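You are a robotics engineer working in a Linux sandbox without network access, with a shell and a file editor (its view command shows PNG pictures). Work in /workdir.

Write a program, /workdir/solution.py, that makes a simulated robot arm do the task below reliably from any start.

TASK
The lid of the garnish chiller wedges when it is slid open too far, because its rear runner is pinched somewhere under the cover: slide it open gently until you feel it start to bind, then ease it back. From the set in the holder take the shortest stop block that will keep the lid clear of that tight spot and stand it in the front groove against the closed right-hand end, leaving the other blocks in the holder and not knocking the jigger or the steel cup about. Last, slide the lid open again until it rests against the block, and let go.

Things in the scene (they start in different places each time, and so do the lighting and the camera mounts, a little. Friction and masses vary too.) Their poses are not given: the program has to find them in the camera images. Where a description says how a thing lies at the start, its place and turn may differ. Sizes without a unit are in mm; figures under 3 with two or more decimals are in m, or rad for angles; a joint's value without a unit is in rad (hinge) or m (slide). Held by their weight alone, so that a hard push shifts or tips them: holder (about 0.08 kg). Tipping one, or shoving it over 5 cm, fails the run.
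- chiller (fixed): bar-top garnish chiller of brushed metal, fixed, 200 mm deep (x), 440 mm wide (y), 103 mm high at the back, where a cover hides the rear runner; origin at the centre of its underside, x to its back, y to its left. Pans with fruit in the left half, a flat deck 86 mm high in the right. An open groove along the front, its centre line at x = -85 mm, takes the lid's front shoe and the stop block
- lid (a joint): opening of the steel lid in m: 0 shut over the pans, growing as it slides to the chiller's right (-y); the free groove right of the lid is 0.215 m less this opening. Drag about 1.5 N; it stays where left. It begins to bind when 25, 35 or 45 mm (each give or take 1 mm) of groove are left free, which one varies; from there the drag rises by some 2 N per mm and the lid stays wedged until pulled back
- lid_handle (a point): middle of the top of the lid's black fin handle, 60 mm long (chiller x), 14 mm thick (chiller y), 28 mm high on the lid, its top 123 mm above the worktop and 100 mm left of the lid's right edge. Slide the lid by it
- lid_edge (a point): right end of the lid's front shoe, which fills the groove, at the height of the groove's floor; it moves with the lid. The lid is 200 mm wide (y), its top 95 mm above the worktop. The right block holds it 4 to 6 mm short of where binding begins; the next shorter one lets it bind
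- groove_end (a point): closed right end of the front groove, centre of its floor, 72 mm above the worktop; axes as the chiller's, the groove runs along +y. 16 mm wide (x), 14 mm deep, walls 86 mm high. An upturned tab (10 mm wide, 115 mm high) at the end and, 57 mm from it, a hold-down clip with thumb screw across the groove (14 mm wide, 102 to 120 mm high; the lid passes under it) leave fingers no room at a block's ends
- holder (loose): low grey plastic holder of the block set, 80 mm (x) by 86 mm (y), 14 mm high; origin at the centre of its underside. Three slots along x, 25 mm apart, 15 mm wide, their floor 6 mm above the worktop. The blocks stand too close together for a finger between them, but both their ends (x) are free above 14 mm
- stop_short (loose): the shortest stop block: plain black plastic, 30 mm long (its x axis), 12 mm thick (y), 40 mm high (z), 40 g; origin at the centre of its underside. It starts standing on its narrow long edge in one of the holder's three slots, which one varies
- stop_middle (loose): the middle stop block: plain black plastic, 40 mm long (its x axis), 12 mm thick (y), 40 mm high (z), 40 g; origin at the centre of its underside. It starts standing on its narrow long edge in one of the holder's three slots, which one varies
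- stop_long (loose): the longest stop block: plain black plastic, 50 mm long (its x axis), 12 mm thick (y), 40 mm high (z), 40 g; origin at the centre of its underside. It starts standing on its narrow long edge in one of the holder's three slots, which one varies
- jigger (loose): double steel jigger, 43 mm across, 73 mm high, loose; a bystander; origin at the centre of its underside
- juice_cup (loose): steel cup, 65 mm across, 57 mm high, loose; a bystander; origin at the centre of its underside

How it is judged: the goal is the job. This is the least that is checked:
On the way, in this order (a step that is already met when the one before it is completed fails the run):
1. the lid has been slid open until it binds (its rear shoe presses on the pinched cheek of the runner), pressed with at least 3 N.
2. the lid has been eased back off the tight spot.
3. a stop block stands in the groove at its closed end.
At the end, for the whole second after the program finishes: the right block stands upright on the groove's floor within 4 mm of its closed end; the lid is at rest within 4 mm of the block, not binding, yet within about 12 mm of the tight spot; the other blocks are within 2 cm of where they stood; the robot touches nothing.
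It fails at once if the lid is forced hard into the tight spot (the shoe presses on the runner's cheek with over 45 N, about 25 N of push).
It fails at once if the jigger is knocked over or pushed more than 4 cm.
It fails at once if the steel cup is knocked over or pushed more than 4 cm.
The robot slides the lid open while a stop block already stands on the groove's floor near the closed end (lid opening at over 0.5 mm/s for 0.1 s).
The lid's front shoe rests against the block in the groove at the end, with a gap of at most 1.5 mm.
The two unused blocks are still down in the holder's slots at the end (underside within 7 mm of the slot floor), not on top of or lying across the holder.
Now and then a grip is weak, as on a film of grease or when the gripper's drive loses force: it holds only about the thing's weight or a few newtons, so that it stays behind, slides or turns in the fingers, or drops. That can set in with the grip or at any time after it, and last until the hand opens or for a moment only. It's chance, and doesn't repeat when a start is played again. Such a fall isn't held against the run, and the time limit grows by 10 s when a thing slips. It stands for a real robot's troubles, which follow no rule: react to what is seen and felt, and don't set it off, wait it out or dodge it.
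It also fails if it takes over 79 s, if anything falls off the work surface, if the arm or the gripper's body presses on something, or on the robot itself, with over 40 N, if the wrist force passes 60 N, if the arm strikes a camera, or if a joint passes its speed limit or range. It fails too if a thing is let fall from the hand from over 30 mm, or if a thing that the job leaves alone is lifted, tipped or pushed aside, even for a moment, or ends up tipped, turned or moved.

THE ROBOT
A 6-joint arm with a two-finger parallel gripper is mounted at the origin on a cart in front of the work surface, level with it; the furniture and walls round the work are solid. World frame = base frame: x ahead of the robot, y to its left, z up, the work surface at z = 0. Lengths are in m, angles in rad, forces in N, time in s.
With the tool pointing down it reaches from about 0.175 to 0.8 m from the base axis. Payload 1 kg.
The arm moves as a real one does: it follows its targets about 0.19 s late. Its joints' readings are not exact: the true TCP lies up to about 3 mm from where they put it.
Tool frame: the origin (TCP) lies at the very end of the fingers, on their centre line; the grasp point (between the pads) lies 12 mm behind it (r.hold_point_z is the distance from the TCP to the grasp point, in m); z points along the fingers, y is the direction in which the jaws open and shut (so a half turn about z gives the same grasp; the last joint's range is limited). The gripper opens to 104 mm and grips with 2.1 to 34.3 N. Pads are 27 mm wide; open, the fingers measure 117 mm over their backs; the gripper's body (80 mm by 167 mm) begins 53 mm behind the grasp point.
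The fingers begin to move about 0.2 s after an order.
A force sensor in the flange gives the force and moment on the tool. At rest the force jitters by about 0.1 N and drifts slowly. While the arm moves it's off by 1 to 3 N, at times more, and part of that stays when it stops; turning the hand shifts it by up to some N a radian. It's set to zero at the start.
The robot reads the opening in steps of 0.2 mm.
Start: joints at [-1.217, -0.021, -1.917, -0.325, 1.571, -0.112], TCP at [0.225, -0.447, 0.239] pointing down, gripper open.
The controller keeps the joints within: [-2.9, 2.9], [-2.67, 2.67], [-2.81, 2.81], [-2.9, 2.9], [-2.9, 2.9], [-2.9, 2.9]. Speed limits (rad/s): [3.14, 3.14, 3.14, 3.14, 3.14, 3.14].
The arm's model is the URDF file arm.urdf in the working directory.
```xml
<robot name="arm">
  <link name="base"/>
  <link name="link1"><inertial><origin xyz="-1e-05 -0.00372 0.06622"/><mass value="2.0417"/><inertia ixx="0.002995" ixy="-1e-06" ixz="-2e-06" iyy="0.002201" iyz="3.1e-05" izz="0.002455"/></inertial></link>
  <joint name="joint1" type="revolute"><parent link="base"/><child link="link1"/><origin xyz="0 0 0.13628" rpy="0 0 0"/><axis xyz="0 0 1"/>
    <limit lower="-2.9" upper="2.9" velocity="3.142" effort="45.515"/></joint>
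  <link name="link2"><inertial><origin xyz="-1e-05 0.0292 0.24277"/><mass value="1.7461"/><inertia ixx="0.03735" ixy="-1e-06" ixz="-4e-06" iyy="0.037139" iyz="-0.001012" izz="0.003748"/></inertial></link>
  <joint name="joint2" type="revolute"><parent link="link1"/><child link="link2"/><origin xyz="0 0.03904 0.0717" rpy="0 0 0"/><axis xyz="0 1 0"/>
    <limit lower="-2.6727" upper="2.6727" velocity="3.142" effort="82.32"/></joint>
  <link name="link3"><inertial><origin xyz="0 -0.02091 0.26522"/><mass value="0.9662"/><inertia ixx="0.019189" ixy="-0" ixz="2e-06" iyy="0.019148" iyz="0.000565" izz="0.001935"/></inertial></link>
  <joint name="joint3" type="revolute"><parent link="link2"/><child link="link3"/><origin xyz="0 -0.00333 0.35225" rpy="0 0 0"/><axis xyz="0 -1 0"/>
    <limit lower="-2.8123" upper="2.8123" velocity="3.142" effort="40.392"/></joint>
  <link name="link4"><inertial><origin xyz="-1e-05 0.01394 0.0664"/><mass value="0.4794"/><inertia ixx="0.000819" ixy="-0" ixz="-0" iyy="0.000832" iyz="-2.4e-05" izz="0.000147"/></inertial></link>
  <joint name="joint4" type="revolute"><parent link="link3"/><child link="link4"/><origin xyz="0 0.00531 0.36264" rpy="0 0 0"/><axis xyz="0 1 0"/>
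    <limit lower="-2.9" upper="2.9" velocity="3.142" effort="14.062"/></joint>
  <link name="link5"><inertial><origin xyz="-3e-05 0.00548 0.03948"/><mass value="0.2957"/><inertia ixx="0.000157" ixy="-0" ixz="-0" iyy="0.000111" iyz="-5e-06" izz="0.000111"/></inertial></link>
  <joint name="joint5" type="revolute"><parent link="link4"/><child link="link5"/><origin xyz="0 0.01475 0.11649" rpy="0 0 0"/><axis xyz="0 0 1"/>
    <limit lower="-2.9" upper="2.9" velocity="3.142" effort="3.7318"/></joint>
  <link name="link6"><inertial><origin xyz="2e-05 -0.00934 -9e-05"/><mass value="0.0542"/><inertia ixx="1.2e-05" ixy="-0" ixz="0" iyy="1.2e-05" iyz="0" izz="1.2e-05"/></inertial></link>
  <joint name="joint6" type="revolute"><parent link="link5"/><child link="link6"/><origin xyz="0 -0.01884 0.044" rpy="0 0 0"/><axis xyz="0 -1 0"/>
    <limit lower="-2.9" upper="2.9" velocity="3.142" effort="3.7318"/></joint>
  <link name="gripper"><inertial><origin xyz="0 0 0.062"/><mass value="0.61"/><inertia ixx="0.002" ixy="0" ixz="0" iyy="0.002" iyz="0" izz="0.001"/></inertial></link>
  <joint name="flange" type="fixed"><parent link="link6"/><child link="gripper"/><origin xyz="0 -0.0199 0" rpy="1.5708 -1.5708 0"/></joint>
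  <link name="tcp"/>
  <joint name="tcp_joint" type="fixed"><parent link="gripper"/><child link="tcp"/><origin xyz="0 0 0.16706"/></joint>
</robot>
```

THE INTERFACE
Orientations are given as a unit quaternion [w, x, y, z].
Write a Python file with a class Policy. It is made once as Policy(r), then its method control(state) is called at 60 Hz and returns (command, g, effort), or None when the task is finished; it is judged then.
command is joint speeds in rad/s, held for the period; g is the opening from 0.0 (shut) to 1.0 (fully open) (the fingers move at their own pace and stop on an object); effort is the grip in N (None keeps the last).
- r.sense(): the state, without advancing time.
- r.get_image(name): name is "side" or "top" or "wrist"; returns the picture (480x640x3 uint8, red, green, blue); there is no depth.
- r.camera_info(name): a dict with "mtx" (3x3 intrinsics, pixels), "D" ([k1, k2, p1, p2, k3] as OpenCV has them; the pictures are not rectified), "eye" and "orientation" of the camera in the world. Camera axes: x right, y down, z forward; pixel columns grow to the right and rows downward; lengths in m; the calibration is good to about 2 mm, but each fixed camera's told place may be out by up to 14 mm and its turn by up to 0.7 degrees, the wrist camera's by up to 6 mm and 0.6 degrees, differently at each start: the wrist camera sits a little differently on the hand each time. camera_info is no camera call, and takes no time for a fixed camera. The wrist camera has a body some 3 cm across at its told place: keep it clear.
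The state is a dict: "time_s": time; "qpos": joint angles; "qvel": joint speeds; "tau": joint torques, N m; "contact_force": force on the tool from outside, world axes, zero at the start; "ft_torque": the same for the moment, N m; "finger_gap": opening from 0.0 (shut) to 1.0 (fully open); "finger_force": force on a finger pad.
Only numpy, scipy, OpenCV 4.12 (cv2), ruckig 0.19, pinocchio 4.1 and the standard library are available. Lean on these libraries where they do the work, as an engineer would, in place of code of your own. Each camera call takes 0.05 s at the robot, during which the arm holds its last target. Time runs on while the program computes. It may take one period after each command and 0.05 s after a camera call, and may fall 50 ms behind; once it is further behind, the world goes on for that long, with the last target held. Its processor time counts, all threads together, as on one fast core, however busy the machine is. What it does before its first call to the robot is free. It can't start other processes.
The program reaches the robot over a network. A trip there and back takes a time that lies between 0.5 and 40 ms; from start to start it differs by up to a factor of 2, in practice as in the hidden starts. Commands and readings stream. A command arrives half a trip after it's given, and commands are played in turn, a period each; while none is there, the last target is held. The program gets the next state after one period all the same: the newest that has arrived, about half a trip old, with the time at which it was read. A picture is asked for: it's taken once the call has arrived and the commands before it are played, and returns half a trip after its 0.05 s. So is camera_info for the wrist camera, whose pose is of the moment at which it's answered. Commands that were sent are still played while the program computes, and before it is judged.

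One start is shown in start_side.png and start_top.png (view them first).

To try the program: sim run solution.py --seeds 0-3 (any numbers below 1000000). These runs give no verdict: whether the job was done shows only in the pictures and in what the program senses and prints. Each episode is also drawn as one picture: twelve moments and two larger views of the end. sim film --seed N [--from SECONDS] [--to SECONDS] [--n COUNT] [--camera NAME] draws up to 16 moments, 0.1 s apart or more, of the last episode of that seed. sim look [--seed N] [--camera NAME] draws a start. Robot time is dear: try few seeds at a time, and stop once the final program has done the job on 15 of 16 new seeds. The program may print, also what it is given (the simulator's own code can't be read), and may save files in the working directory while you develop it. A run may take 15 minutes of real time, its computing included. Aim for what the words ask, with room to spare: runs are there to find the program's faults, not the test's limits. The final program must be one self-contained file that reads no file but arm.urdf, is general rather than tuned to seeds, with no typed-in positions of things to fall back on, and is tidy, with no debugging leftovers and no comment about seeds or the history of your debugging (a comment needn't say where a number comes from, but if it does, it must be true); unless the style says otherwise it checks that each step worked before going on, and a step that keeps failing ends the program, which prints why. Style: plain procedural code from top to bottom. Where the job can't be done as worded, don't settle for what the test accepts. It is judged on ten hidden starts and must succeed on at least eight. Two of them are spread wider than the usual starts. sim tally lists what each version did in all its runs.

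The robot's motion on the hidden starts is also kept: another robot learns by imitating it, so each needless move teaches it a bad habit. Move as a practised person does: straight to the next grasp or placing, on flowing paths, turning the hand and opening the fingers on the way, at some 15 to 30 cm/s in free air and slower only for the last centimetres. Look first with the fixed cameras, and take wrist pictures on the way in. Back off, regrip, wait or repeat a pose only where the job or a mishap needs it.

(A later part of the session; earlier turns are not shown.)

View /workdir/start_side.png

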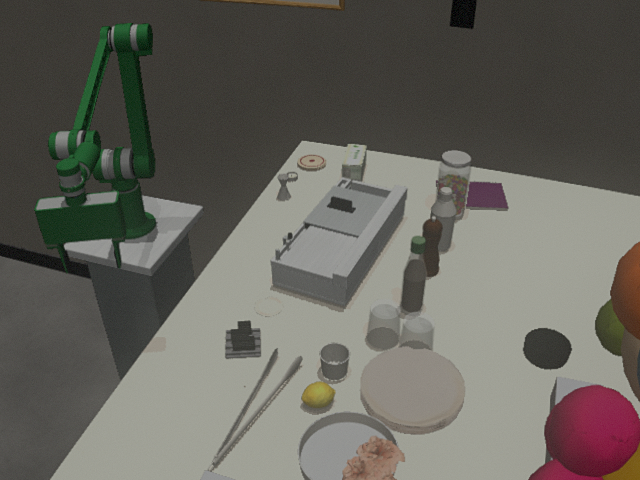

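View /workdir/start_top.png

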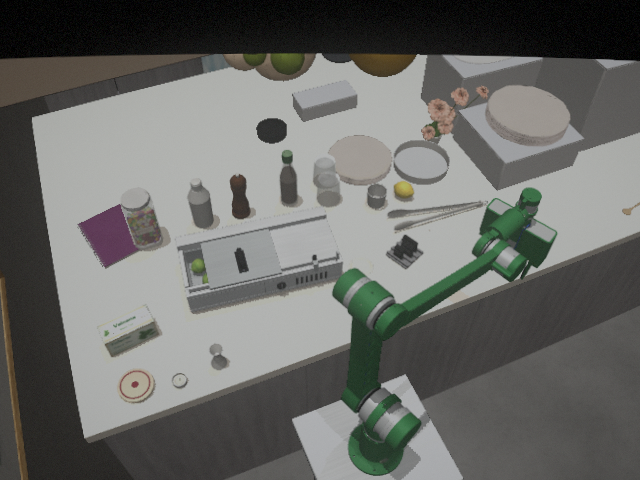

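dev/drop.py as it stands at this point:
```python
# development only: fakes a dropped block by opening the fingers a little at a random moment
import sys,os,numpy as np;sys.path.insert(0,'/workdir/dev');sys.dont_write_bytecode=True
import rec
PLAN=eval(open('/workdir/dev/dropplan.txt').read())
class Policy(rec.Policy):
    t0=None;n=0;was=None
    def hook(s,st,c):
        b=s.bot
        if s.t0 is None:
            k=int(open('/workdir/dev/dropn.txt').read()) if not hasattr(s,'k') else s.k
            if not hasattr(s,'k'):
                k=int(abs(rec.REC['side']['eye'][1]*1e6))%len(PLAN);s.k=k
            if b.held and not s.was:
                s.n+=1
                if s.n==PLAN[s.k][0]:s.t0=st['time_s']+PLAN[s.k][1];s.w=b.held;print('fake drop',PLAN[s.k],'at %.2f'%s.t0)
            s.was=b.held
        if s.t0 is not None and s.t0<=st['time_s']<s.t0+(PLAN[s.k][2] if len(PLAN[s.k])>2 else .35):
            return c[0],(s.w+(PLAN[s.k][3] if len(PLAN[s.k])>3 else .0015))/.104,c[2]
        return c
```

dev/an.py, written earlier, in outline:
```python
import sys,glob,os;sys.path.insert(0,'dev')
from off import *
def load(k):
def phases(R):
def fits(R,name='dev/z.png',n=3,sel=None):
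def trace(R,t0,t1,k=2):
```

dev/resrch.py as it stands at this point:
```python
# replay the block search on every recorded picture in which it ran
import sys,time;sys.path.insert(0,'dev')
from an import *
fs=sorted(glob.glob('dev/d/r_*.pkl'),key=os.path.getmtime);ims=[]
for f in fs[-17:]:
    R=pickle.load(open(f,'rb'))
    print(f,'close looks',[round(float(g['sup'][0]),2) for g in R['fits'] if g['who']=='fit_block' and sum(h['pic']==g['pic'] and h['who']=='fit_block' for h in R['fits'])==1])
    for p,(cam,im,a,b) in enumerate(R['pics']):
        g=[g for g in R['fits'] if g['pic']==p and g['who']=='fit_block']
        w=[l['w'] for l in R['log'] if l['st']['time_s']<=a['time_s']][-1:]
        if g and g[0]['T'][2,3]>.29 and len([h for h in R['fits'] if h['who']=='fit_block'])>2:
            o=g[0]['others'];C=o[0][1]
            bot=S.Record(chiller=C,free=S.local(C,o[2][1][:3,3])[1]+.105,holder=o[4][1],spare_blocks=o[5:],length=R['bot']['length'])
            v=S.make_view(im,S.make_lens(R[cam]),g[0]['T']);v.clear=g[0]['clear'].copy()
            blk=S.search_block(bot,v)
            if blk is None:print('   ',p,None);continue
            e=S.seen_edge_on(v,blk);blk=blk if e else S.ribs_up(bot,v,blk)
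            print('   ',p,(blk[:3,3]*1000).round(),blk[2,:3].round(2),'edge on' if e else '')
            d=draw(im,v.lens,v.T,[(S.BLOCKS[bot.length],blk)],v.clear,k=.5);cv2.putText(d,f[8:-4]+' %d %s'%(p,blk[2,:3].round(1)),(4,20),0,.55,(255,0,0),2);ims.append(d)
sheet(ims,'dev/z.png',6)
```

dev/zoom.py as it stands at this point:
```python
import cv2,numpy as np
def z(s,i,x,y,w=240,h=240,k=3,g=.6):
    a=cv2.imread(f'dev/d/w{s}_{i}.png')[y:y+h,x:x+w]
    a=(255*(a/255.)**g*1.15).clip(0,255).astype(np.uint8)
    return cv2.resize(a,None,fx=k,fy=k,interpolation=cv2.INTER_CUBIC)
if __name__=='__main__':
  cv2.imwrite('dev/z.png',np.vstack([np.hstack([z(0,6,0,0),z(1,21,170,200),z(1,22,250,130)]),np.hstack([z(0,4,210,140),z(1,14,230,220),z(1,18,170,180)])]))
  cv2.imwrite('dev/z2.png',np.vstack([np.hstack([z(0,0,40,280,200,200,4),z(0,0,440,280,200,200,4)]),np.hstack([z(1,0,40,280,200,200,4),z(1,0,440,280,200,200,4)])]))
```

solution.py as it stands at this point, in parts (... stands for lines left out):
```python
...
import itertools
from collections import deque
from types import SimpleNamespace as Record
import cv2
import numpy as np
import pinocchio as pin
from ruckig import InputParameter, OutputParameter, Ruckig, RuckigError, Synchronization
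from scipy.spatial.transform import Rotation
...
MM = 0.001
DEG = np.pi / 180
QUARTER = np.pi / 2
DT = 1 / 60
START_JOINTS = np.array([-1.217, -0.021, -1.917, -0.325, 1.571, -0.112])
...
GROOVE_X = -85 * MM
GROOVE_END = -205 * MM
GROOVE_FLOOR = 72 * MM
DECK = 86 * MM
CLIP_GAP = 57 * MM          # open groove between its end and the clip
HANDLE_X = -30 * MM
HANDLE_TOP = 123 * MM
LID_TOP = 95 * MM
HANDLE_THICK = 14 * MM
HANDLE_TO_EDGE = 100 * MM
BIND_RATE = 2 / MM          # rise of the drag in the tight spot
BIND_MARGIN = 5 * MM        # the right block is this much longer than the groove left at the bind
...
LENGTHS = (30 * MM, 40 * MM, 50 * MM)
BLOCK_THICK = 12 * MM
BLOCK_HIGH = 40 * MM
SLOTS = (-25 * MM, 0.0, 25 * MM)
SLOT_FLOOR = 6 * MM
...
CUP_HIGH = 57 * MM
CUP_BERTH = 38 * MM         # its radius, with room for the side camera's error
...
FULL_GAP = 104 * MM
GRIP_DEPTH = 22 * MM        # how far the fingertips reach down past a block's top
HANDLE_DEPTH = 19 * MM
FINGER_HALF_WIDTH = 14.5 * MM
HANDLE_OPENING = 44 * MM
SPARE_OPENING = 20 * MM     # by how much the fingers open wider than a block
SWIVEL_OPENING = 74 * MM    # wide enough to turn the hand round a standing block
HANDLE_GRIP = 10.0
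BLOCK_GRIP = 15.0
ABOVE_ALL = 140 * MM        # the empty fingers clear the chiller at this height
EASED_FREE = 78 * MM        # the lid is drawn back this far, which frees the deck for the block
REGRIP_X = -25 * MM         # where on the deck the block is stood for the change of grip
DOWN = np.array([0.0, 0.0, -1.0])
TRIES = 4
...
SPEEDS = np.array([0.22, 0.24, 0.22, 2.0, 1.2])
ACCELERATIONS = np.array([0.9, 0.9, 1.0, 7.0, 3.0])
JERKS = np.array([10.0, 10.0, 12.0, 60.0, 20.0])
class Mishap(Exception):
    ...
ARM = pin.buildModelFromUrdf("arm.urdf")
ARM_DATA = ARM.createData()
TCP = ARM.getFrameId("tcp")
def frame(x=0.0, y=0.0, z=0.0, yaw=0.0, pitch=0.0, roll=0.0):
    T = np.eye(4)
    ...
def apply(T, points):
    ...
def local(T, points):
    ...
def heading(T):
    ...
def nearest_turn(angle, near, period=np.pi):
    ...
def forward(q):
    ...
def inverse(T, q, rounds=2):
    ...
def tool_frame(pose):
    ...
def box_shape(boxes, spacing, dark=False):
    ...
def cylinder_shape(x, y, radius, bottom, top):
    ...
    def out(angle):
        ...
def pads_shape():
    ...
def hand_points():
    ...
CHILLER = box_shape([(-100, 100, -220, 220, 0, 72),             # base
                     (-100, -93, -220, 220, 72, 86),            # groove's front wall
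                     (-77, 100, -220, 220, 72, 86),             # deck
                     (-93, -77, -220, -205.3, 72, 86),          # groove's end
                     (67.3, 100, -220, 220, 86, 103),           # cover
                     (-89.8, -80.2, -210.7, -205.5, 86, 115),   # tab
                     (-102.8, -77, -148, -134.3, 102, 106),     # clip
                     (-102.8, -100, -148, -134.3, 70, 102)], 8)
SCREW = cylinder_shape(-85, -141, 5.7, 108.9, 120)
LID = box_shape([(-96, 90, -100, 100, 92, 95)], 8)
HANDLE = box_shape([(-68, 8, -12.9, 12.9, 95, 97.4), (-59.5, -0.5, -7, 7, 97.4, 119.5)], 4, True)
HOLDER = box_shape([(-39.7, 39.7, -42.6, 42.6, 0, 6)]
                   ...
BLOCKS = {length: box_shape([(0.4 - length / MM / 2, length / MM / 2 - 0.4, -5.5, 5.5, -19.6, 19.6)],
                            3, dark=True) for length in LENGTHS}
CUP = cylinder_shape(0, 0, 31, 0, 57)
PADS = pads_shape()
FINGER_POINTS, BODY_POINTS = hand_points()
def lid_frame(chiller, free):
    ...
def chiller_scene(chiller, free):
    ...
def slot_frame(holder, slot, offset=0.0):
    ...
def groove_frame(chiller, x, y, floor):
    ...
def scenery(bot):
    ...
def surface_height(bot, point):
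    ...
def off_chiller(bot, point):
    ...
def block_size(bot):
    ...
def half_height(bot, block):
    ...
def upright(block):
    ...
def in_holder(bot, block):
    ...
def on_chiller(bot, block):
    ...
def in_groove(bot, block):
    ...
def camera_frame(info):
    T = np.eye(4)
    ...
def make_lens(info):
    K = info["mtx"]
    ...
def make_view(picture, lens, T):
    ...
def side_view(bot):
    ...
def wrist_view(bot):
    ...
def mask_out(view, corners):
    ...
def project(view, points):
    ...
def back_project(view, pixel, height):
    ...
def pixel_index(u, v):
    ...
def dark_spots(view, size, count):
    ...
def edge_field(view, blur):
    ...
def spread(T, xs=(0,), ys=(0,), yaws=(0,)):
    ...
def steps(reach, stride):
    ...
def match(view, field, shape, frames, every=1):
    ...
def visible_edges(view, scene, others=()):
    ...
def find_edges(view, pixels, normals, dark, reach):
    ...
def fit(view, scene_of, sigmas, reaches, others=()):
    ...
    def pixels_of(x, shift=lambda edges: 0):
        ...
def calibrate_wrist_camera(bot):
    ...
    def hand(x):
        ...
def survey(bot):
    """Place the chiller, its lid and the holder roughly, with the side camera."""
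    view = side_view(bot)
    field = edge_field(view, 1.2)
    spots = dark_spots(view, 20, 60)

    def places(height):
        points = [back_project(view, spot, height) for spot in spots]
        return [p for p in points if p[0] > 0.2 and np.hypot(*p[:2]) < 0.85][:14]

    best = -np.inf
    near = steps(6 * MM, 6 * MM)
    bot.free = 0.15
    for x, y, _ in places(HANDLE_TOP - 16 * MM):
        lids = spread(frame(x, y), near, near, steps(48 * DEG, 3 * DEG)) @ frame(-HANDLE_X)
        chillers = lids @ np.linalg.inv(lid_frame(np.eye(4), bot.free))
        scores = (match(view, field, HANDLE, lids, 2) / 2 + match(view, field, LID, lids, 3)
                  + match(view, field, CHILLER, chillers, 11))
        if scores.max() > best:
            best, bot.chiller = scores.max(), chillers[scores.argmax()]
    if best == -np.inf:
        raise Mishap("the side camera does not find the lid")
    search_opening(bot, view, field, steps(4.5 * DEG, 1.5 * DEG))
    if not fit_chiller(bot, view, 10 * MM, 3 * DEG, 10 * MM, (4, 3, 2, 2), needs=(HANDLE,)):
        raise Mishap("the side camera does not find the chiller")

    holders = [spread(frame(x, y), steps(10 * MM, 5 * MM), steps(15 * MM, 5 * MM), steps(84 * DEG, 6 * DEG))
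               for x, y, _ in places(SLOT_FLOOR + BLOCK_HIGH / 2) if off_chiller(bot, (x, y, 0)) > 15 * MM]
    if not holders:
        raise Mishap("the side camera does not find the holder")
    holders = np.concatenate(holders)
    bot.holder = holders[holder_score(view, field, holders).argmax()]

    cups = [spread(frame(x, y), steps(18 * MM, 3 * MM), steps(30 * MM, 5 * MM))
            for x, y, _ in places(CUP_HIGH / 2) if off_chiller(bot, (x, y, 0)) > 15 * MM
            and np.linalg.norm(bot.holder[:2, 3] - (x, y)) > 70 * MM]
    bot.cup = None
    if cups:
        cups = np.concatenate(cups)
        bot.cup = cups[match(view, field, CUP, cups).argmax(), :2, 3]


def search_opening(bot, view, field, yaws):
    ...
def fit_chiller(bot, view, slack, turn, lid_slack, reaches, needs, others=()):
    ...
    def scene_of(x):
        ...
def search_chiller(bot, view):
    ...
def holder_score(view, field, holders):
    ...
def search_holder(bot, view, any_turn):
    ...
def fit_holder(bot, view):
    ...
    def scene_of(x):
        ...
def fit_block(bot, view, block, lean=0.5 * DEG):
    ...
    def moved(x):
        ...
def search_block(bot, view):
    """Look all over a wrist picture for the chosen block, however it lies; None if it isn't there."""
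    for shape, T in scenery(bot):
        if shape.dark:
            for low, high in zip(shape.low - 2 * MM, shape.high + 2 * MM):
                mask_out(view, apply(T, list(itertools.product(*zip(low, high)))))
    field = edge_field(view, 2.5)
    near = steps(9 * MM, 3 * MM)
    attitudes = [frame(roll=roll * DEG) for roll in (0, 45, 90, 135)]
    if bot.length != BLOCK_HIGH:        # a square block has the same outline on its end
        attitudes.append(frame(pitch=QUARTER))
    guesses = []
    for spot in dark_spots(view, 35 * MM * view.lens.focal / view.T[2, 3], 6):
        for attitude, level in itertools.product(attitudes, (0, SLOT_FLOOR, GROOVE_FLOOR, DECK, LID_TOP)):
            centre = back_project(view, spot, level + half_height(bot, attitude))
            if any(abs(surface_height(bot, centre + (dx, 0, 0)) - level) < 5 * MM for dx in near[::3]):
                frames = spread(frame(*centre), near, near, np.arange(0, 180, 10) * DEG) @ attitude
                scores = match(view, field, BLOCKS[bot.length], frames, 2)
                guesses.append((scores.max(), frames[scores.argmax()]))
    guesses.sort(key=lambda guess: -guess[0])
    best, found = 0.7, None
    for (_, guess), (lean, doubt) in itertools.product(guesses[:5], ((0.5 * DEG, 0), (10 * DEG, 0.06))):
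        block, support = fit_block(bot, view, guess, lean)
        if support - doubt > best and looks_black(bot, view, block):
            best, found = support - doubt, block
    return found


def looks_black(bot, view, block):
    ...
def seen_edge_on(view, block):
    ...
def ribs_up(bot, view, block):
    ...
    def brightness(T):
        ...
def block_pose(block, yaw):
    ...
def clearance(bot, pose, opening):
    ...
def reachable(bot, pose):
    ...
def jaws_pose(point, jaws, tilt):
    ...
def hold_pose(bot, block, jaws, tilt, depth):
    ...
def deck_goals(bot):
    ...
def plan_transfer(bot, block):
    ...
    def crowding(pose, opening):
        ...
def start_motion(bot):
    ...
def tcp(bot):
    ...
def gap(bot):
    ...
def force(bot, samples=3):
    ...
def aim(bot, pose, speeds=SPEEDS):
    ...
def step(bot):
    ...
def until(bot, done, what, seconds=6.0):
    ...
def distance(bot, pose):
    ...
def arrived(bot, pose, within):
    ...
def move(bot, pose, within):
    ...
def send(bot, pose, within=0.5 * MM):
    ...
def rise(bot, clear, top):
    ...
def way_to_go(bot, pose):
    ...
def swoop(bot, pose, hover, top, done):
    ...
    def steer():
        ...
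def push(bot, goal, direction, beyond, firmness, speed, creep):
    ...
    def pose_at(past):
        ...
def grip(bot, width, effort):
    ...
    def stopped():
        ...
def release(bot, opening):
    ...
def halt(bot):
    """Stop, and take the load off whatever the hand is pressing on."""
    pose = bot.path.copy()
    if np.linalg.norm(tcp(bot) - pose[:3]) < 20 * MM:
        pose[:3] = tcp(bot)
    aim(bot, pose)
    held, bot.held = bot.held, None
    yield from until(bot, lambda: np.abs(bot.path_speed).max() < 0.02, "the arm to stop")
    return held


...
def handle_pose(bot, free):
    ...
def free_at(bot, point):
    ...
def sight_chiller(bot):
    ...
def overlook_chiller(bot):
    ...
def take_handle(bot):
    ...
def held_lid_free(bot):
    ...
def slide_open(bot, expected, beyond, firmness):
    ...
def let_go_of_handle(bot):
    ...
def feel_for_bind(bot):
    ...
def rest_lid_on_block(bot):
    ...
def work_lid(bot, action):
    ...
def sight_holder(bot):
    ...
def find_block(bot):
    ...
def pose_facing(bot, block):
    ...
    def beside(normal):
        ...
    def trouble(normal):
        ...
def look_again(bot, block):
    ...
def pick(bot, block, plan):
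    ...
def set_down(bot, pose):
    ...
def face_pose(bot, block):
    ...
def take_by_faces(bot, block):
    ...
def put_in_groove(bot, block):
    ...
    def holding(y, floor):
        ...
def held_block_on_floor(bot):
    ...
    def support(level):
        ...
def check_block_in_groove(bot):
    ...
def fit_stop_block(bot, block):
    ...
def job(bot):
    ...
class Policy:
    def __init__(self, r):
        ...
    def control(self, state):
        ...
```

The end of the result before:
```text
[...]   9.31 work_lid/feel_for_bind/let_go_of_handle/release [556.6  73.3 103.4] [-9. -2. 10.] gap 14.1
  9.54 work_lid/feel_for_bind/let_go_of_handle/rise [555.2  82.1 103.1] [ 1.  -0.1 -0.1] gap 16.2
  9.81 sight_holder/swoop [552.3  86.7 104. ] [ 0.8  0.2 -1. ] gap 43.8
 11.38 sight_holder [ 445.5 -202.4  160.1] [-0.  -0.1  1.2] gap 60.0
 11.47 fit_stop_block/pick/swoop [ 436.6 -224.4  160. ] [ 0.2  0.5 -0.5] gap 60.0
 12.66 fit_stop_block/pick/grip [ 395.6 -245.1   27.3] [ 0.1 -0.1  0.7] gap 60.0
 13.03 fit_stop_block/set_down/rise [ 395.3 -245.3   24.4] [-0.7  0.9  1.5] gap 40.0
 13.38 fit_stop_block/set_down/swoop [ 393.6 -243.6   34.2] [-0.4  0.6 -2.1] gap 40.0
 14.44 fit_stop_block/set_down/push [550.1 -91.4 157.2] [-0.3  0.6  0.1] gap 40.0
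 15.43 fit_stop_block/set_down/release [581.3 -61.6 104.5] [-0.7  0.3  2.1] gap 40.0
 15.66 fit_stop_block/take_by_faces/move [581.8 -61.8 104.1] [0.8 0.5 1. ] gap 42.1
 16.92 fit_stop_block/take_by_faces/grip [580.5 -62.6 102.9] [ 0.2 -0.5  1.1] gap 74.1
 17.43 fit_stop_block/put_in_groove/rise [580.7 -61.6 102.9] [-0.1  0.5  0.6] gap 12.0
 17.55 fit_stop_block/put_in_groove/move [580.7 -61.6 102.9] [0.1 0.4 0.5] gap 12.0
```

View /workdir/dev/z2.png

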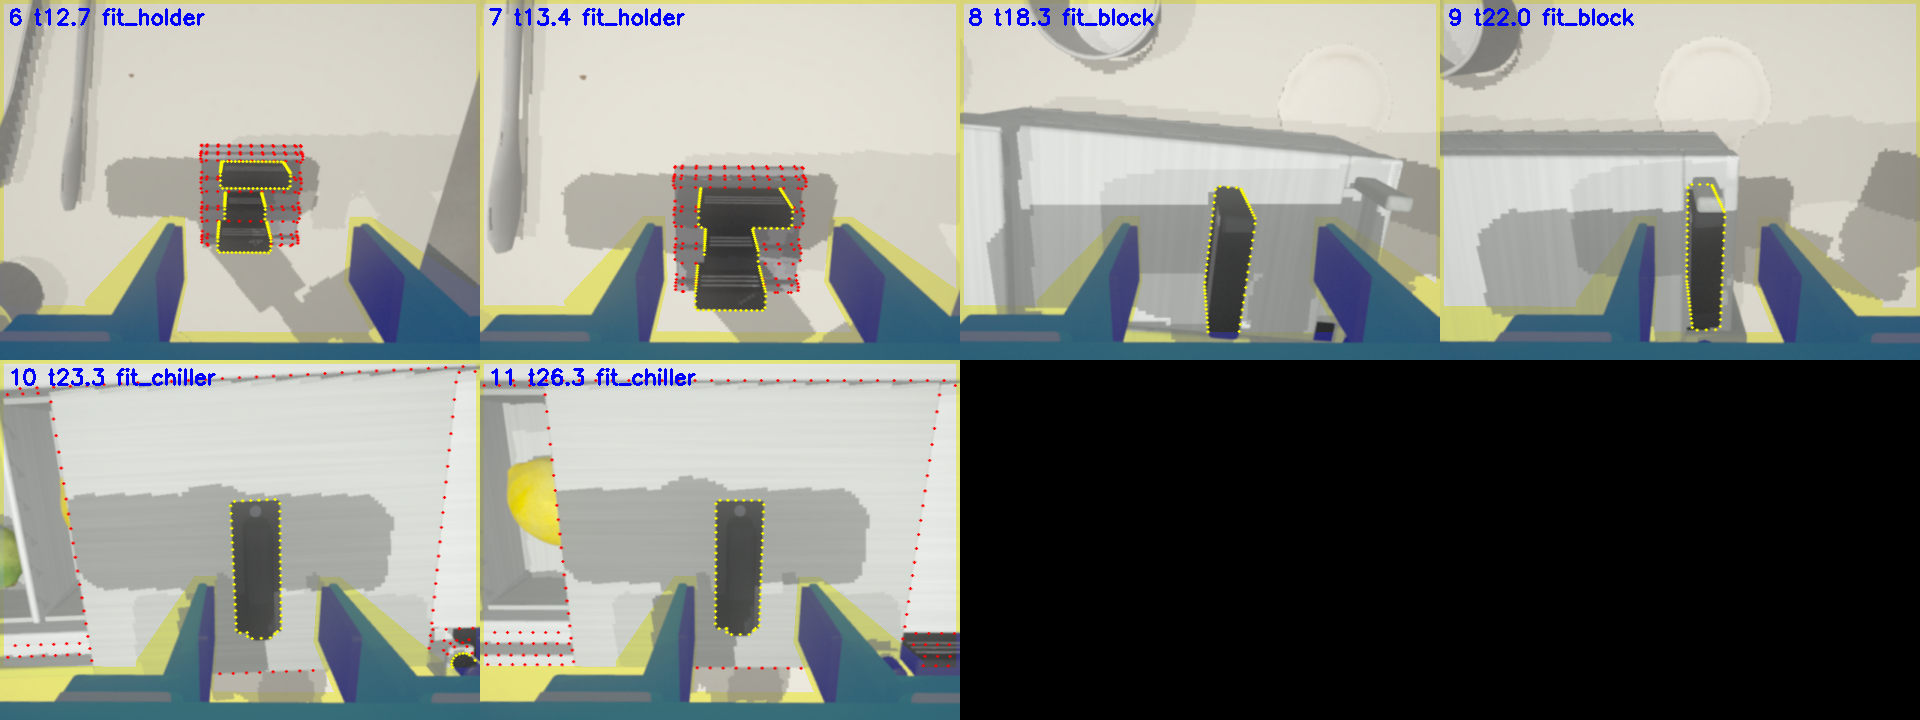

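```bash
cd /workdir && export OMP_NUM_THREADS=1 OPENBLAS_NUM_THREADS=1; python3 - <<'E'
s=open('solution.py').read()
a='''        pose[:3] = tcp(bot)
    aim(bot, pose)
'''
b='''        pose[:3] = tcp(bot)
    if bot.path_speed[2] > 0.02:        # a rising hand goes on up
        pose[2] = max(pose[2], bot.goal[2])
    aim(bot, pose)
'''
assert s.count(a)==1
s=s.replace(a,b)
a='''    """Stop, and take the load off whatever the hand is pressing on."""'''
b='''    """Stop, and take the load off whatever the hand presses on; returns the width it was holding."""'''
assert a in s
open('solution.py','w').write(s.replace(a,b))
E
echo "[(2,1.3)]" > dev/dropplan.txt && sim run dev/drop.py --seeds 13 2>&1 | tail -20; python3 - <<'E'
import sys;sys.path.insert(0,'dev')
import an
R=an.load('-1');an.phases(R);an.best(R,'dev/z2.png',4,6)
E
```

View /workdir/dev/z2.png

```text
seed 13: ran (45.63 s, 1.32 s of it while the program computed)
  peaks (forces smoothed over 0.04 s; joint_speed as a share of its limit): {'wrist_N': 13.81, 'joint_speed': 0.75}
  printed:
    the lid binds with 44.4 mm of groove free: taking the 50 mm block
    fake drop (2, 1.3) at 11.83
    trying the block again: the fingers lost their hold
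    trying the block again: the fingers lost their hold
    trying the block again: the block is not where it should be
    the lid rests on the block with 49.2 mm of groove free
    done
    weak/lost from 11.53 to 17.91 (43 ticks) ['fit_stop_block/set_down/swoop']
    min supports [('brate', 0.97), ('chill', 0.65), ('chill', 0.74), ('chill', 0.8), ('holde', 0.82), ('holde', 1.0), ('holde', 0.0), ('block', 0.3), ('block', 0.36), ('block', 0.35), ('block', 0.45), ('block', 0.25), ('block', 0.38), ('block', 0.33)]
    rec r_1008878
seed 13 drawn, picture: /workdir/pics/film_27_13.png
1 run
  0.00 sight_chiller/swoop [ 224.1 -444.5  235.1] [0. 0. 0.] gap 104.0
  2.60 work_lid/take_handle/swoop [537.4  12.7 229.4] [ 0.5 -3.1  1.5] gap 44.0
  3.61 work_lid/take_handle/grip [606.4 119.2 113.2] [ 1.8 -3.2  0. ] gap 44.0
  4.01 work_lid/feel_for_bind/slide_open/push [607.1 117.3 104.4] [-2.  -3.   2.9] gap 13.9
  6.01 work_lid/feel_for_bind/move [593.5 -29.7 104.2] [-1.8  3.4  7.1] gap 14.1
  6.59 work_lid/feel_for_bind/let_go_of_handle/release [595.7  -6.3 104.1] [ 3.6 -4.9  3.3] gap 14.1
  6.83 work_lid/feel_for_bind/let_go_of_handle/rise [595.9   5.3 103.1] [ 0.9 -3.8  0.6] gap 17.3
  7.09 sight_holder/swoop [594.4   8.3 104.4] [ 1.4 -4.  -1.4] gap 43.8
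  8.76 sight_holder [ 473.3 -308.3  160.6] [-0.   0.7  1.1] gap 70.1
  8.85 fit_stop_block/pick/swoop [ 464.4 -330.   160.7] [0.9 1.  0.5] gap 70.1
 10.17 fit_stop_block/pick/grip [ 454.3 -398.3   27.7] [1.2 1.7 0.5] gap 70.1
 10.53 fit_stop_block/set_down/rise [ 454.7 -398.    24.4] [0.2 1.8 1.3] gap 50.1
 10.88 fit_stop_block/set_down/swoop [ 453.3 -396.2   34.4] [ 0.3  1.8 -1. ] gap 50.1
 12.18 fit_stop_block/set_down/push [ 572.7 -170.4  158.5] [ 3.4 -0.8  1.5] gap 51.4
 12.47 fit_stop_block/halt [ 587.3 -143.7  136.1] [ 2.1 -2.8  1.1] gap 41.7
 12.60 fit_stop_block/find_block/release [ 587.6 -143.1  123.3] [ 1.6 -2.9  0.1] gap 7.8
 12.87 fit_stop_block/find_block/rise [ 586.  -143.3  116.6] [ 2.3 -3.2  0.5] gap 10.3
 13.05 fit_stop_block/find_block/move [ 587.2 -144.1  131.2] [ 1.5 -4.2  0.4] gap 59.6
 15.00 fit_stop_block/pick/swoop [ 587.2 -144.3  270. ] [ 1.9  2.3 -0.5] gap 70.1
 17.21 fit_stop_block/pick/grip [ 523.8 -250.1    5.7] [2.8 3.5 0.7] gap 60.0
 17.57 fit_stop_block/set_down/rise [ 524.2 -248.3    3.3] [2.2 3.3 1.7] gap 40.0
 17.93 fit_stop_block/halt [ 522.8 -247.2   14.1] [ 1.7  2.6 -0.9] gap 30.7
 18.46 fit_stop_block/find_block/release [ 524.  -247.7  119.4] [ 3.6  4.  -0.5] gap 0.4
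 18.68 fit_stop_block/find_block/move [ 524.  -247.   138.3] [ 3.   2.9 -0.3] gap 1.5
 19.14 fit_stop_block/pick/swoop [ 524.7 -247.3  157.4] [ 2.8  3.4 -0.1] gap 69.9
 20.87 fit_stop_block/halt [ 524.6 -249.9   83.1] [ 5.5 -3.6  0.6] gap 70.1
 21.12 fit_stop_block/find_block/rise [ 523.8 -249.9   40. ] [ 4.9 -5.1  0.5] gap 69.9
 21.79 fit_stop_block/find_block/move [ 522.8 -249.   100.4] [ 4.6 -5.1 -0.7] gap 69.9
 22.99 fit_stop_block/pick/swoop [ 523.1 -249.6  160.1] [ 1.3 -1.9 -0.6] gap 70.1
 25.32 fit_stop_block/pick/grip [ 522.8 -249.1    5.4] [3.1 3.4 0.2] gap 60.0
 25.69 fit_stop_block/set_down/rise [ 523.3 -247.4    2.8] [2.6 3.  1.4] gap 40.0
 26.38 fit_stop_block/set_down/swoop [ 522.4 -246.4   77.9] [2.2 3.8 0.6] gap 40.0
 27.62 fit_stop_block/set_down/push [ 577.6 -157.1  139.9] [ 0.4 -4.9  0.4] gap 40.0
 28.56 fit_stop_block/set_down/release [ 587.8 -143.3   88.8] [ 0.6 -2.9  1.4] gap 40.0
 28.77 fit_stop_block/rise [ 588.3 -143.5   88.6] [ 2.8 -4.   0.9] gap 41.1
 29.23 fit_stop_block/pick/swoop [ 586.3 -144.3  116.1] [ 1.7 -3.5 -0.5] gap 73.9
 30.94 fit_stop_block/pick/grip [ 588.7 -143.5  102.5] [ 1.6  5.4 -3. ] gap 69.9
 31.31 fit_stop_block/set_down/rise [ 588.4 -143.4   99.6] [ 1.5  5.4 -2.6] gap 49.7
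 31.57 fit_stop_block/set_down/swoop [ 587.1 -143.2  101.2] [ 1.5  4.9 -4.7] gap 49.7
 33.14 fit_stop_block/set_down/push [ 594.5 -148.7  135.4] [ 3.1 -3.4  0.6] gap 49.7
 34.06 fit_stop_block/set_down/release [ 594.4 -144.4  107. ] [ 7.1 -4.   3.2] gap 49.7
 34.29 fit_stop_block/rise [ 594.7 -144.4  106.3] [ 6.7 -4.   0.6] gap 53.0
 34.67 fit_stop_block/take_by_faces/swoop [ 592.8 -143.8  121.7] [ 6.2 -3.4 -0.9] gap 73.9
 35.98 fit_stop_block/take_by_faces/move [ 589.  -144.5  139.5] [ 1.5  0.8 -1. ] gap 32.0
 36.32 fit_stop_block/take_by_faces/grip [ 587.7 -144.2  107.9] [1.3 2.3 1. ] gap 32.0
 36.68 fit_stop_block/put_in_groove/rise [ 587.7 -143.8  103.9] [1.3 2.5 0.5] gap 12.0
 36.82 fit_stop_block/put_in_groove/move [ 587.7 -143.8  103.9] [1.  2.1 1. ] gap 12.0
 37.65 fit_stop_block/put_in_groove/push [ 529.4 -138.7  111.6] [ 1.6  2.4 -0.3] gap 12.0
 39.17 fit_stop_block/put_in_groove/send [ 527.5 -141.2   90.2] [0.7 5.  1.2] gap 12.0
 39.33 fit_stop_block/put_in_groove/release [ 527.7 -141.2   90.2] [-0.7  8.2  1.4] gap 12.0
 39.55 fit_stop_block/check_block_in_groove/rise [ 527.4 -142.4   90.3] [ 0.9  2.5 -0.5] gap 13.1
 39.85 work_lid/take_handle/swoop [ 527.  -142.6   97.3] [ 0.9  2.6 -1.7] gap 43.8
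 41.49 work_lid/take_handle/grip [597.1   4.9 111.6] [ 1.2 -3.3 -0.6] gap 44.0
 41.89 work_lid/rest_lid_on_block/slide_open/push [597.    3.8 103.6] [-0.1 -3.1  2.2] gap 13.9
 43.06 work_lid/rest_lid_on_block/send [594.7 -22.  103.5] [-4.5  2.3  7.7] gap 14.1
 43.24 work_lid/rest_lid_on_block/let_go_of_handle/release [594.7 -22.  103.5] [-4.7  4.7  8.2] gap 14.1
 43.48 work_lid/rest_lid_on_block/let_go_of_handle/rise [594.3 -23.1 103.1] [ 0.6 -3.3 -0.4] gap 17.3
 43.74 work_lid/rest_lid_on_block/move [592.3 -24.3 104.2] [ 2.2 -3.5 -0.9] gap 43.8
slow ticks [(0.0, 479), (2.6, 56), (3.3, 27), (8.8, 37), (8.8, 30), (8.8, 12), (9.6, 36), (13.4, 383), (15.0, 440), (16.7, 23), (19.1, 419), (20.9, 18), (23.0, 484), (24.8, 21), (29.2, 145), (30.4, 31), (36.0, 34), (39.9, 18), (41.1, 36)]
6 t 13.4 fit_block [0.82, 0.3, 0.36, 0.35, 0.45, 0.25, 0.38, 0.33, 0.36, 0.23, 0.29] [ 630.6 -278.    24.2] [-1.    0.02  0.09]
7 t 15.0 fit_block [0.0, 1.0, 1.0, 0.59, 0.98, 0.52, 0.54, 0.56, 0.95, 0.41, 0.59] [ 524.2 -248.5    7.3] [0. 1. 0.]
8 t 16.7 fit_block [1.0] [ 523.9 -248.     6.9] [-0.  1.  0.]
9 t 19.1 fit_block [0.83, 0.53, 0.52, 0.45, 0.45, 0.41, 0.84, 0.39, 0.36, 0.55, 0.72] [ 522.5 -249.    13.9] [ 0.15  0.82 -0.56]
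10 t 20.9 fit_block [0.53] [ 525.7 -248.    12.9] [ 0.06  0.83 -0.56]
11 t 23.0 fit_block [0.83, 1.0, 1.0, 1.0, 1.0, 0.84, 0.84, 0.84, 0.84, 0.58, 0.72] [ 523.8 -247.2    6.2] [-0.  1.  0.]
12 t 24.8 fit_block [1.0] [ 523.1 -247.     6.5] [-0.  1. -0.]
13 t 30.4 fit_block [1.0, 0.71] [ 587.9 -143.4   92.8] [0. 1. 0.]
14 t 36.0 fit_block [1.0, 0.79] [ 587.4 -143.7  105.5] [0.   0.01 1.  ]
15 t 39.9 fit_block [0.98] [ 527.7 -140.1   91.9] [-0.   -0.02  1.  ]
16 t 41.1 fit_chiller [0.79] [629.2  30.8  -1. ] [0. 0. 1.]
17 t 44.2 fit_chiller [0.79] [629.1  30.8  -0.8] [0. 0. 1.]
```

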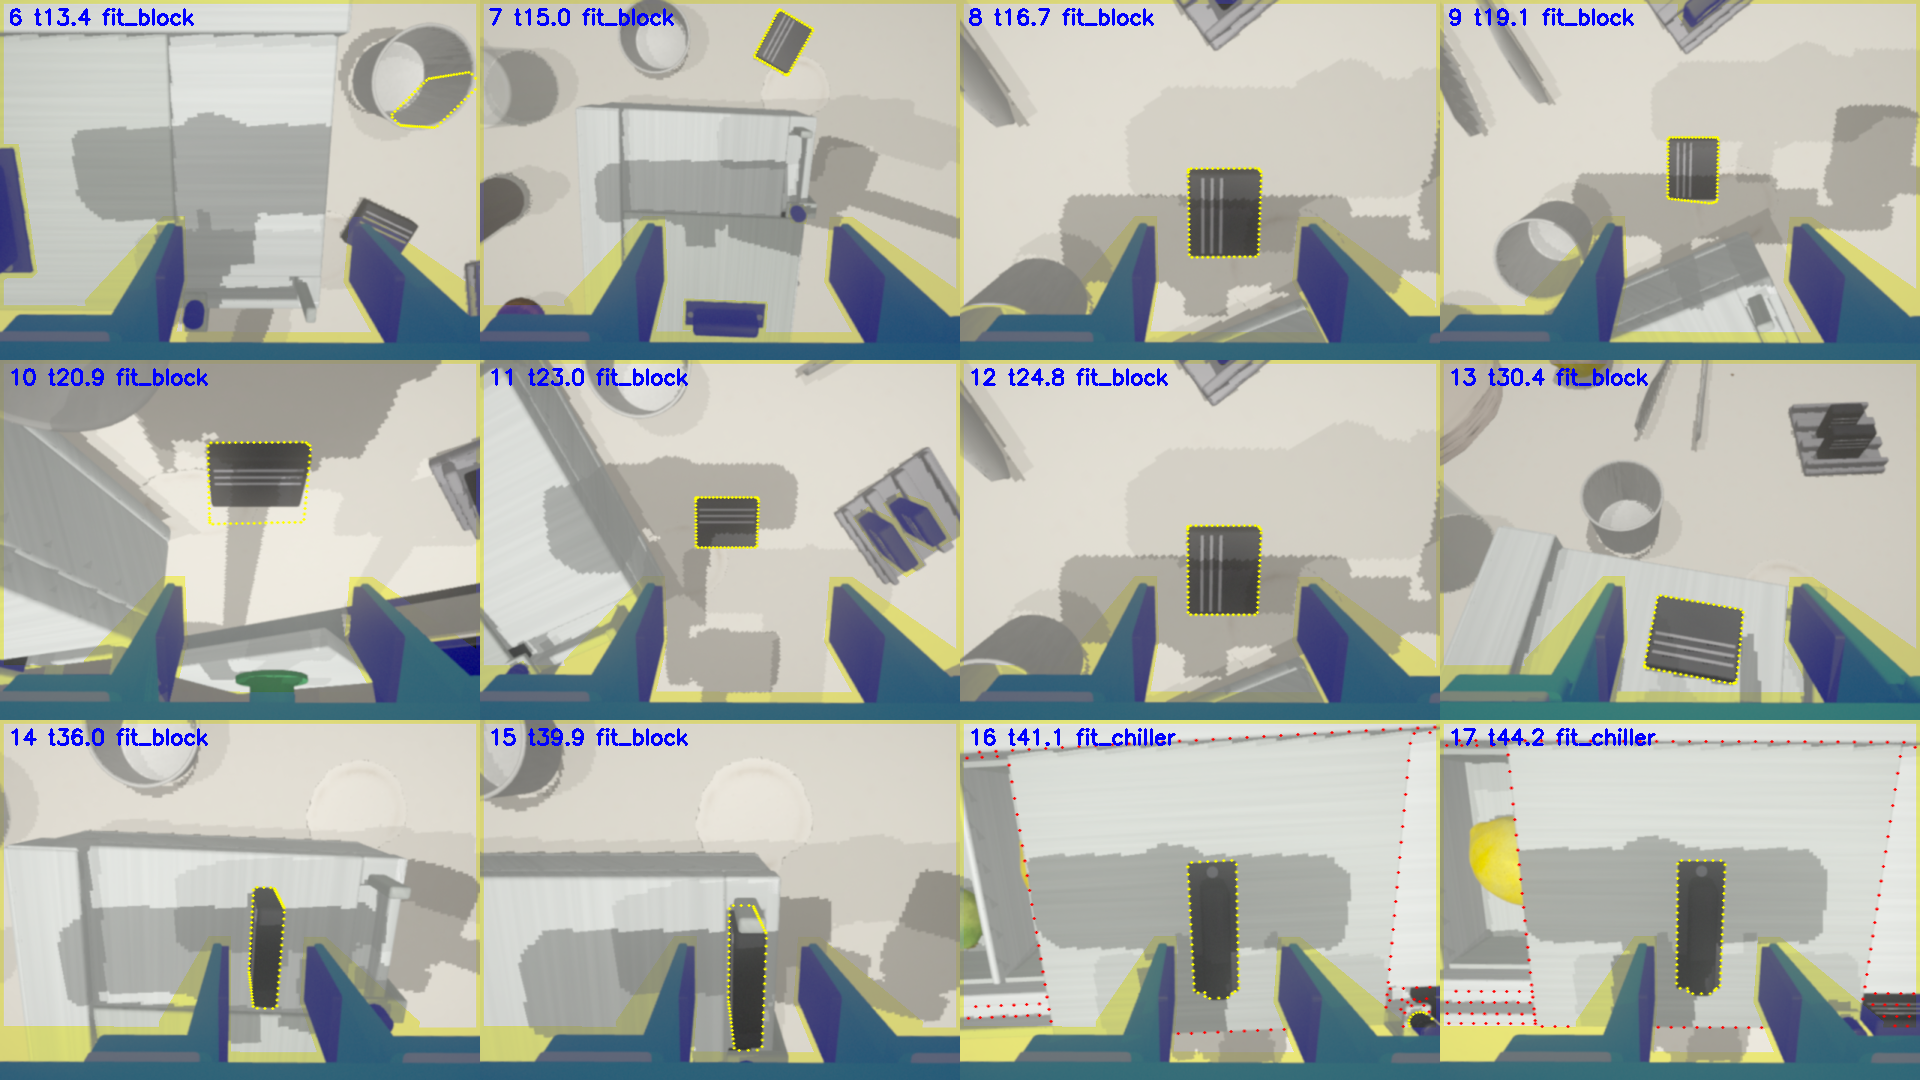

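```bash
cd /workdir && export OMP_NUM_THREADS=1 OPENBLAS_NUM_THREADS=1; python3 dev/resrch.py | tail -7; sed -i 's/    near = steps(9 \* MM, 3 \* MM)/    near = steps(18 * MM, 3 * MM)/; s/for dx in near\[::3\])/for dx in near[3:-3:3])/' solution.py; grep -n "near\b" solution.py | head; time python3 dev/resrch.py | grep -v close; python3 dev/an.py -1 17.3 18.0 2
```

```text
dev/d/r_1013548.pkl close looks [1.0, 1.0]
dev/d/r_1008878.pkl close looks [1.0, 0.53, 1.0, 1.0, 1.0, 0.98]
    6 None
    7 [ 524. -249.    7.] [0. 1. 0.] 
    9 [ 523. -249.   14.] [ 0.15  0.82 -0.56] 
    11 [ 524. -247.    6.] [-0.  1.  0.] 
    13 None
47:# The steel cup, the only bystander near the hand's way.
103:def nearest_turn(angle, near, period=np.pi):
104:    return angle + period * np.round((near - angle) / period)
113:    """Joint angles near q that put the tool at T."""
512:    near = steps(6 * MM, 6 * MM)
515:        lids = spread(frame(x, y), near, near, steps(48 * DEG, 3 * DEG)) @ frame(-HANDLE_X)
646:    near = steps(18 * MM, 3 * MM)
654:            if any(abs(surface_height(bot, centre + (dx, 0, 0)) - level) < 5 * MM for dx in near[3:-3:3]):
655:                frames = spread(frame(*centre), near, near, np.arange(0, 180, 10) * DEG) @ attitude
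864:    return np.linalg.norm(error.linear) + 50 * MM * np.linalg.norm(error.angular)
    7 [ 606. -120.  106.] [ 0. -0.  1.] edge on
    8 [ 606. -120.  106.] [ 0. -0.  1.] edge on
    6 None
    7 [ 624. -109.    6.] [-0.  1. -0.] 
    9 [659. -36.  92.] [-0.  1.  0.] 
    11 [659. -36. 106.] [ 0. -0.  1.] 
    6 None
    7 [ 571. -170.   20.] [-0. -0.  1.] edge on
    9 [ 571. -170.   20.] [ 0. -0.  1.] edge on
    11 [ 596. -103.  106.] [ 0. -0.  1.] edge on
    7 [ 520. -110.   92.] [ 0. -0.  1.] edge on
    8 [ 591. -229.   20.] [-0.   -0.01  1.  ] edge on
    9 [ 591. -228.   20.] [1.   0.01 0.  ] 
    11 [ 596. -115.  106.] [ 0.   -0.01  1.  ] edge on
    12 [ 596. -116.  106.] [1.   0.01 0.  ] 
    14 [ 597. -113.  106.] [ 0. -0.  1.] edge on
    15 [ 596. -113.  105.] [-0.    0.01  1.  ] 
    6 None
    7 [ 524. -249.    7.] [0. 1. 0.] 
    9 [ 523. -247.    6.] [-0.  1. -0.] 
    11 [ 524. -247.    6.] [-0.  1.  0.] 
    13 [ 588. -143.   93.] [0. 1. 0.] 
 17.32 [ -78.8 -288.6    5. ] ref [ -79.  -287.3    3.7] F [2.5 3.9 0.8] gap 60.0 0.0 grip
 17.36 [ -78.7 -288.4    4.7] ref [ -79.  -287.3    3.7] F [2.5 3.5 0.5] gap 60.0 0.0 grip
 17.39 [ -78.7 -288.2    4.5] ref [ -79.  -287.3    3.7] F [2.5 3.5 0.8] gap 60.0 0.0 grip
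 17.43 [ -78.7 -288.     4.4] ref [ -79.  -287.3    3.7] F [2.3 3.3 0.7] gap 58.9 0.0 grip
 17.46 [ -78.7 -287.9    4.3] ref [ -79.  -287.3    3.7] F [2.2 3.2 0.7] gap 53.7 0.0 grip
 17.49 [ -78.7 -287.7    4.1] ref [ -79.  -287.3    3.7] F [2.4 3.6 0.5] gap 46.3 0.0 grip
 17.52 [ -78.7 -287.7    4.1] ref [ -79.  -287.3    3.7] F [2.1 3.6 1.6] gap 40.0 15.0 grip
 17.56 [ -78.7 -287.7    4.1] ref [ -79.  -287.3    3.7] F [2.  2.9 1.5] gap 40.0 15.0 grip
 17.59 [ -78.7 -287.6    4. ] ref [ -79.  -287.3    3.7] F [1.9 3.6 2. ] gap 40.0 15.0 rise
 17.62 [ -78.7 -287.7    4. ] ref [ -79.  -287.3    4.2] F [1.7 3.1 1.8] gap 40.0 15.0 rise
 17.66 [ -78.7 -287.7    4. ] ref [ -79.  -287.3    5.6] F [1.7 3.6 1.7] gap 40.0 15.0 rise
 17.69 [ -78.7 -287.7    4. ] ref [ -79.  -287.3    8.1] F [1.4 3.3 1.9] gap 40.0 15.0 rise
 17.73 [ -78.7 -287.6    4. ] ref [ -79.  -287.3   11.8] F [2.4 2.9 0.8] gap 40.0 8.4 rise
 17.76 [ -78.8 -287.5    4. ] ref [ -79.  -287.3   16.5] F [2.8 2.5 0.8] gap 40.0 4.2 rise
 17.79 [ -79.3 -287.1    4.2] ref [ -79.  -287.3   22.3] F [ 2.4  2.6 -0.4] gap 40.0 3.6 rise
 17.82 [ -79.8 -286.9    5.3] ref [ -79.  -287.3   29.1] F [ 1.3  2.5 -0.5] gap 40.0 3.4 rise
 17.86 [ -79.9 -286.8    7.5] ref [ -79.  -287.3   36.3] F [ 1.9  2.6 -0.5] gap 40.0 3.4 rise
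 17.89 [ -80.  -286.7   10.8] ref [ -79.  -287.3   43.6] F [ 2.4  2.7 -0.6] gap 40.0 3.4 rise
 17.93 [ -80.1 -286.7   14.9] ref [ -79.  -287.3   51. ] F [ 1.5  2.7 -0.9] gap 30.7 0.0 halt
 17.96 [ -80.3 -286.6   19.7] ref [ -79.  -287.3   58.3] F [ 1.9  2.8 -0.2] gap 15.2 0.0 halt
 17.99 [ -80.4 -286.5   25.1] ref [ -79.  -287.3   65.6] F [ 2.4  3.5 -1. ] gap 7.6 0.0 halt

real	0m20.117s
user	0m18.430s
sys	0m1.623s
```

```bash
cd /workdir && python3 - <<'E'
s=open('solution.py').read()
def rep(a,b):
    global s
    assert s.count(a)==1,(s.count(a),a)
    s=s.replace(a,b)
rep("            if any(abs(surface_height(bot, centre + (dx, 0, 0)) - level) < 5 * MM for dx in near[3:-3:3]):\n",
"""            below = [surface_height(bot, centre + (dx, 0, 0)) for dx in (-9 * MM, 0, 9 * MM)]
            if any(abs(height - level) < 5 * MM for height in below):
""")
rep("    bot.free = 0.15\n","    bot.free = 0.15         # a rough opening will do to tell the handle from other dark spots\n")
open('solution.py','w').write(s)
import ast,re
t=ast.parse(s)
names=[n.name for n in t.body if isinstance(n,(ast.FunctionDef,ast.ClassDef))]+[x.id for n in t.body if isinstance(n,ast.Assign) for g in n.targets for x in ast.walk(g) if isinstance(x,ast.Name)]+[a.asname or a.name for n in t.body if isinstance(n,(ast.Import,ast.ImportFrom)) for a in n.names]
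print('unused',[n for n in names if len(re.findall(r'\b'+n+r'\b',s))<2])
print('long',[i+1 for i,l in enumerate(s.split('\n')) if len(l)>110])
E
grep -n -i "seed\|debug\|todo" solution.py; sim run solution.py --seeds 100-103 2>&1 | tail -40
```

```text
unused ['Policy']
long []
seed 100: ran (25.02 s, 0.41 s of it while the program computed)
  peaks (forces smoothed over 0.04 s; joint_speed as a share of its limit): {'wrist_N': 9.86, 'joint_speed': 0.63}
  printed:
    the lid binds with 44.4 mm of groove free: taking the 50 mm block
    the lid rests on the block with 49.2 mm of groove free
    done
seed 101: ran (23.61 s, 0.19 s of it while the program computed)
  peaks (forces smoothed over 0.04 s; joint_speed as a share of its limit): {'wrist_N': 16.99, 'joint_speed': 0.63}
  printed:
    the lid binds with 36.1 mm of groove free: taking the 40 mm block
    the lid rests on the block with 40.2 mm of groove free
    done
seed 102: ran (46.09 s, 4.78 s of it while the program computed)
  peaks (forces smoothed over 0.04 s; joint_speed as a share of its limit): {'wrist_N': 16.16, 'joint_speed': 0.64}
  printed:
    the lid binds with 45.8 mm of groove free: taking the 50 mm block
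    trying the block again: the block is not where it should be
    trying the block again: the block does not go into the groove
    trying the block again: the block does not go into the groove
    trying the block again: the block is not where it should be
    trying the block again: the block is not where it should be
    stopping: the block could not be fitted
seed 103: ran (26.35 s, 0.29 s of it while the program computed)
  peaks (forces smoothed over 0.04 s; joint_speed as a share of its limit): {'wrist_N': 15.71, 'joint_speed': 0.63}
  printed:
    the lid binds with 23.8 mm of groove free: taking the 30 mm block
    the lid rests on the block with 29.5 mm of groove free
    done
seed 100 drawn, picture: /workdir/pics/film_31_100.png
seed 101 drawn, picture: /workdir/pics/film_31_101.png
seed 102 drawn, picture: /workdir/pics/film_31_102.png
seed 103 drawn, picture: /workdir/pics/film_31_103.png
4 run
```

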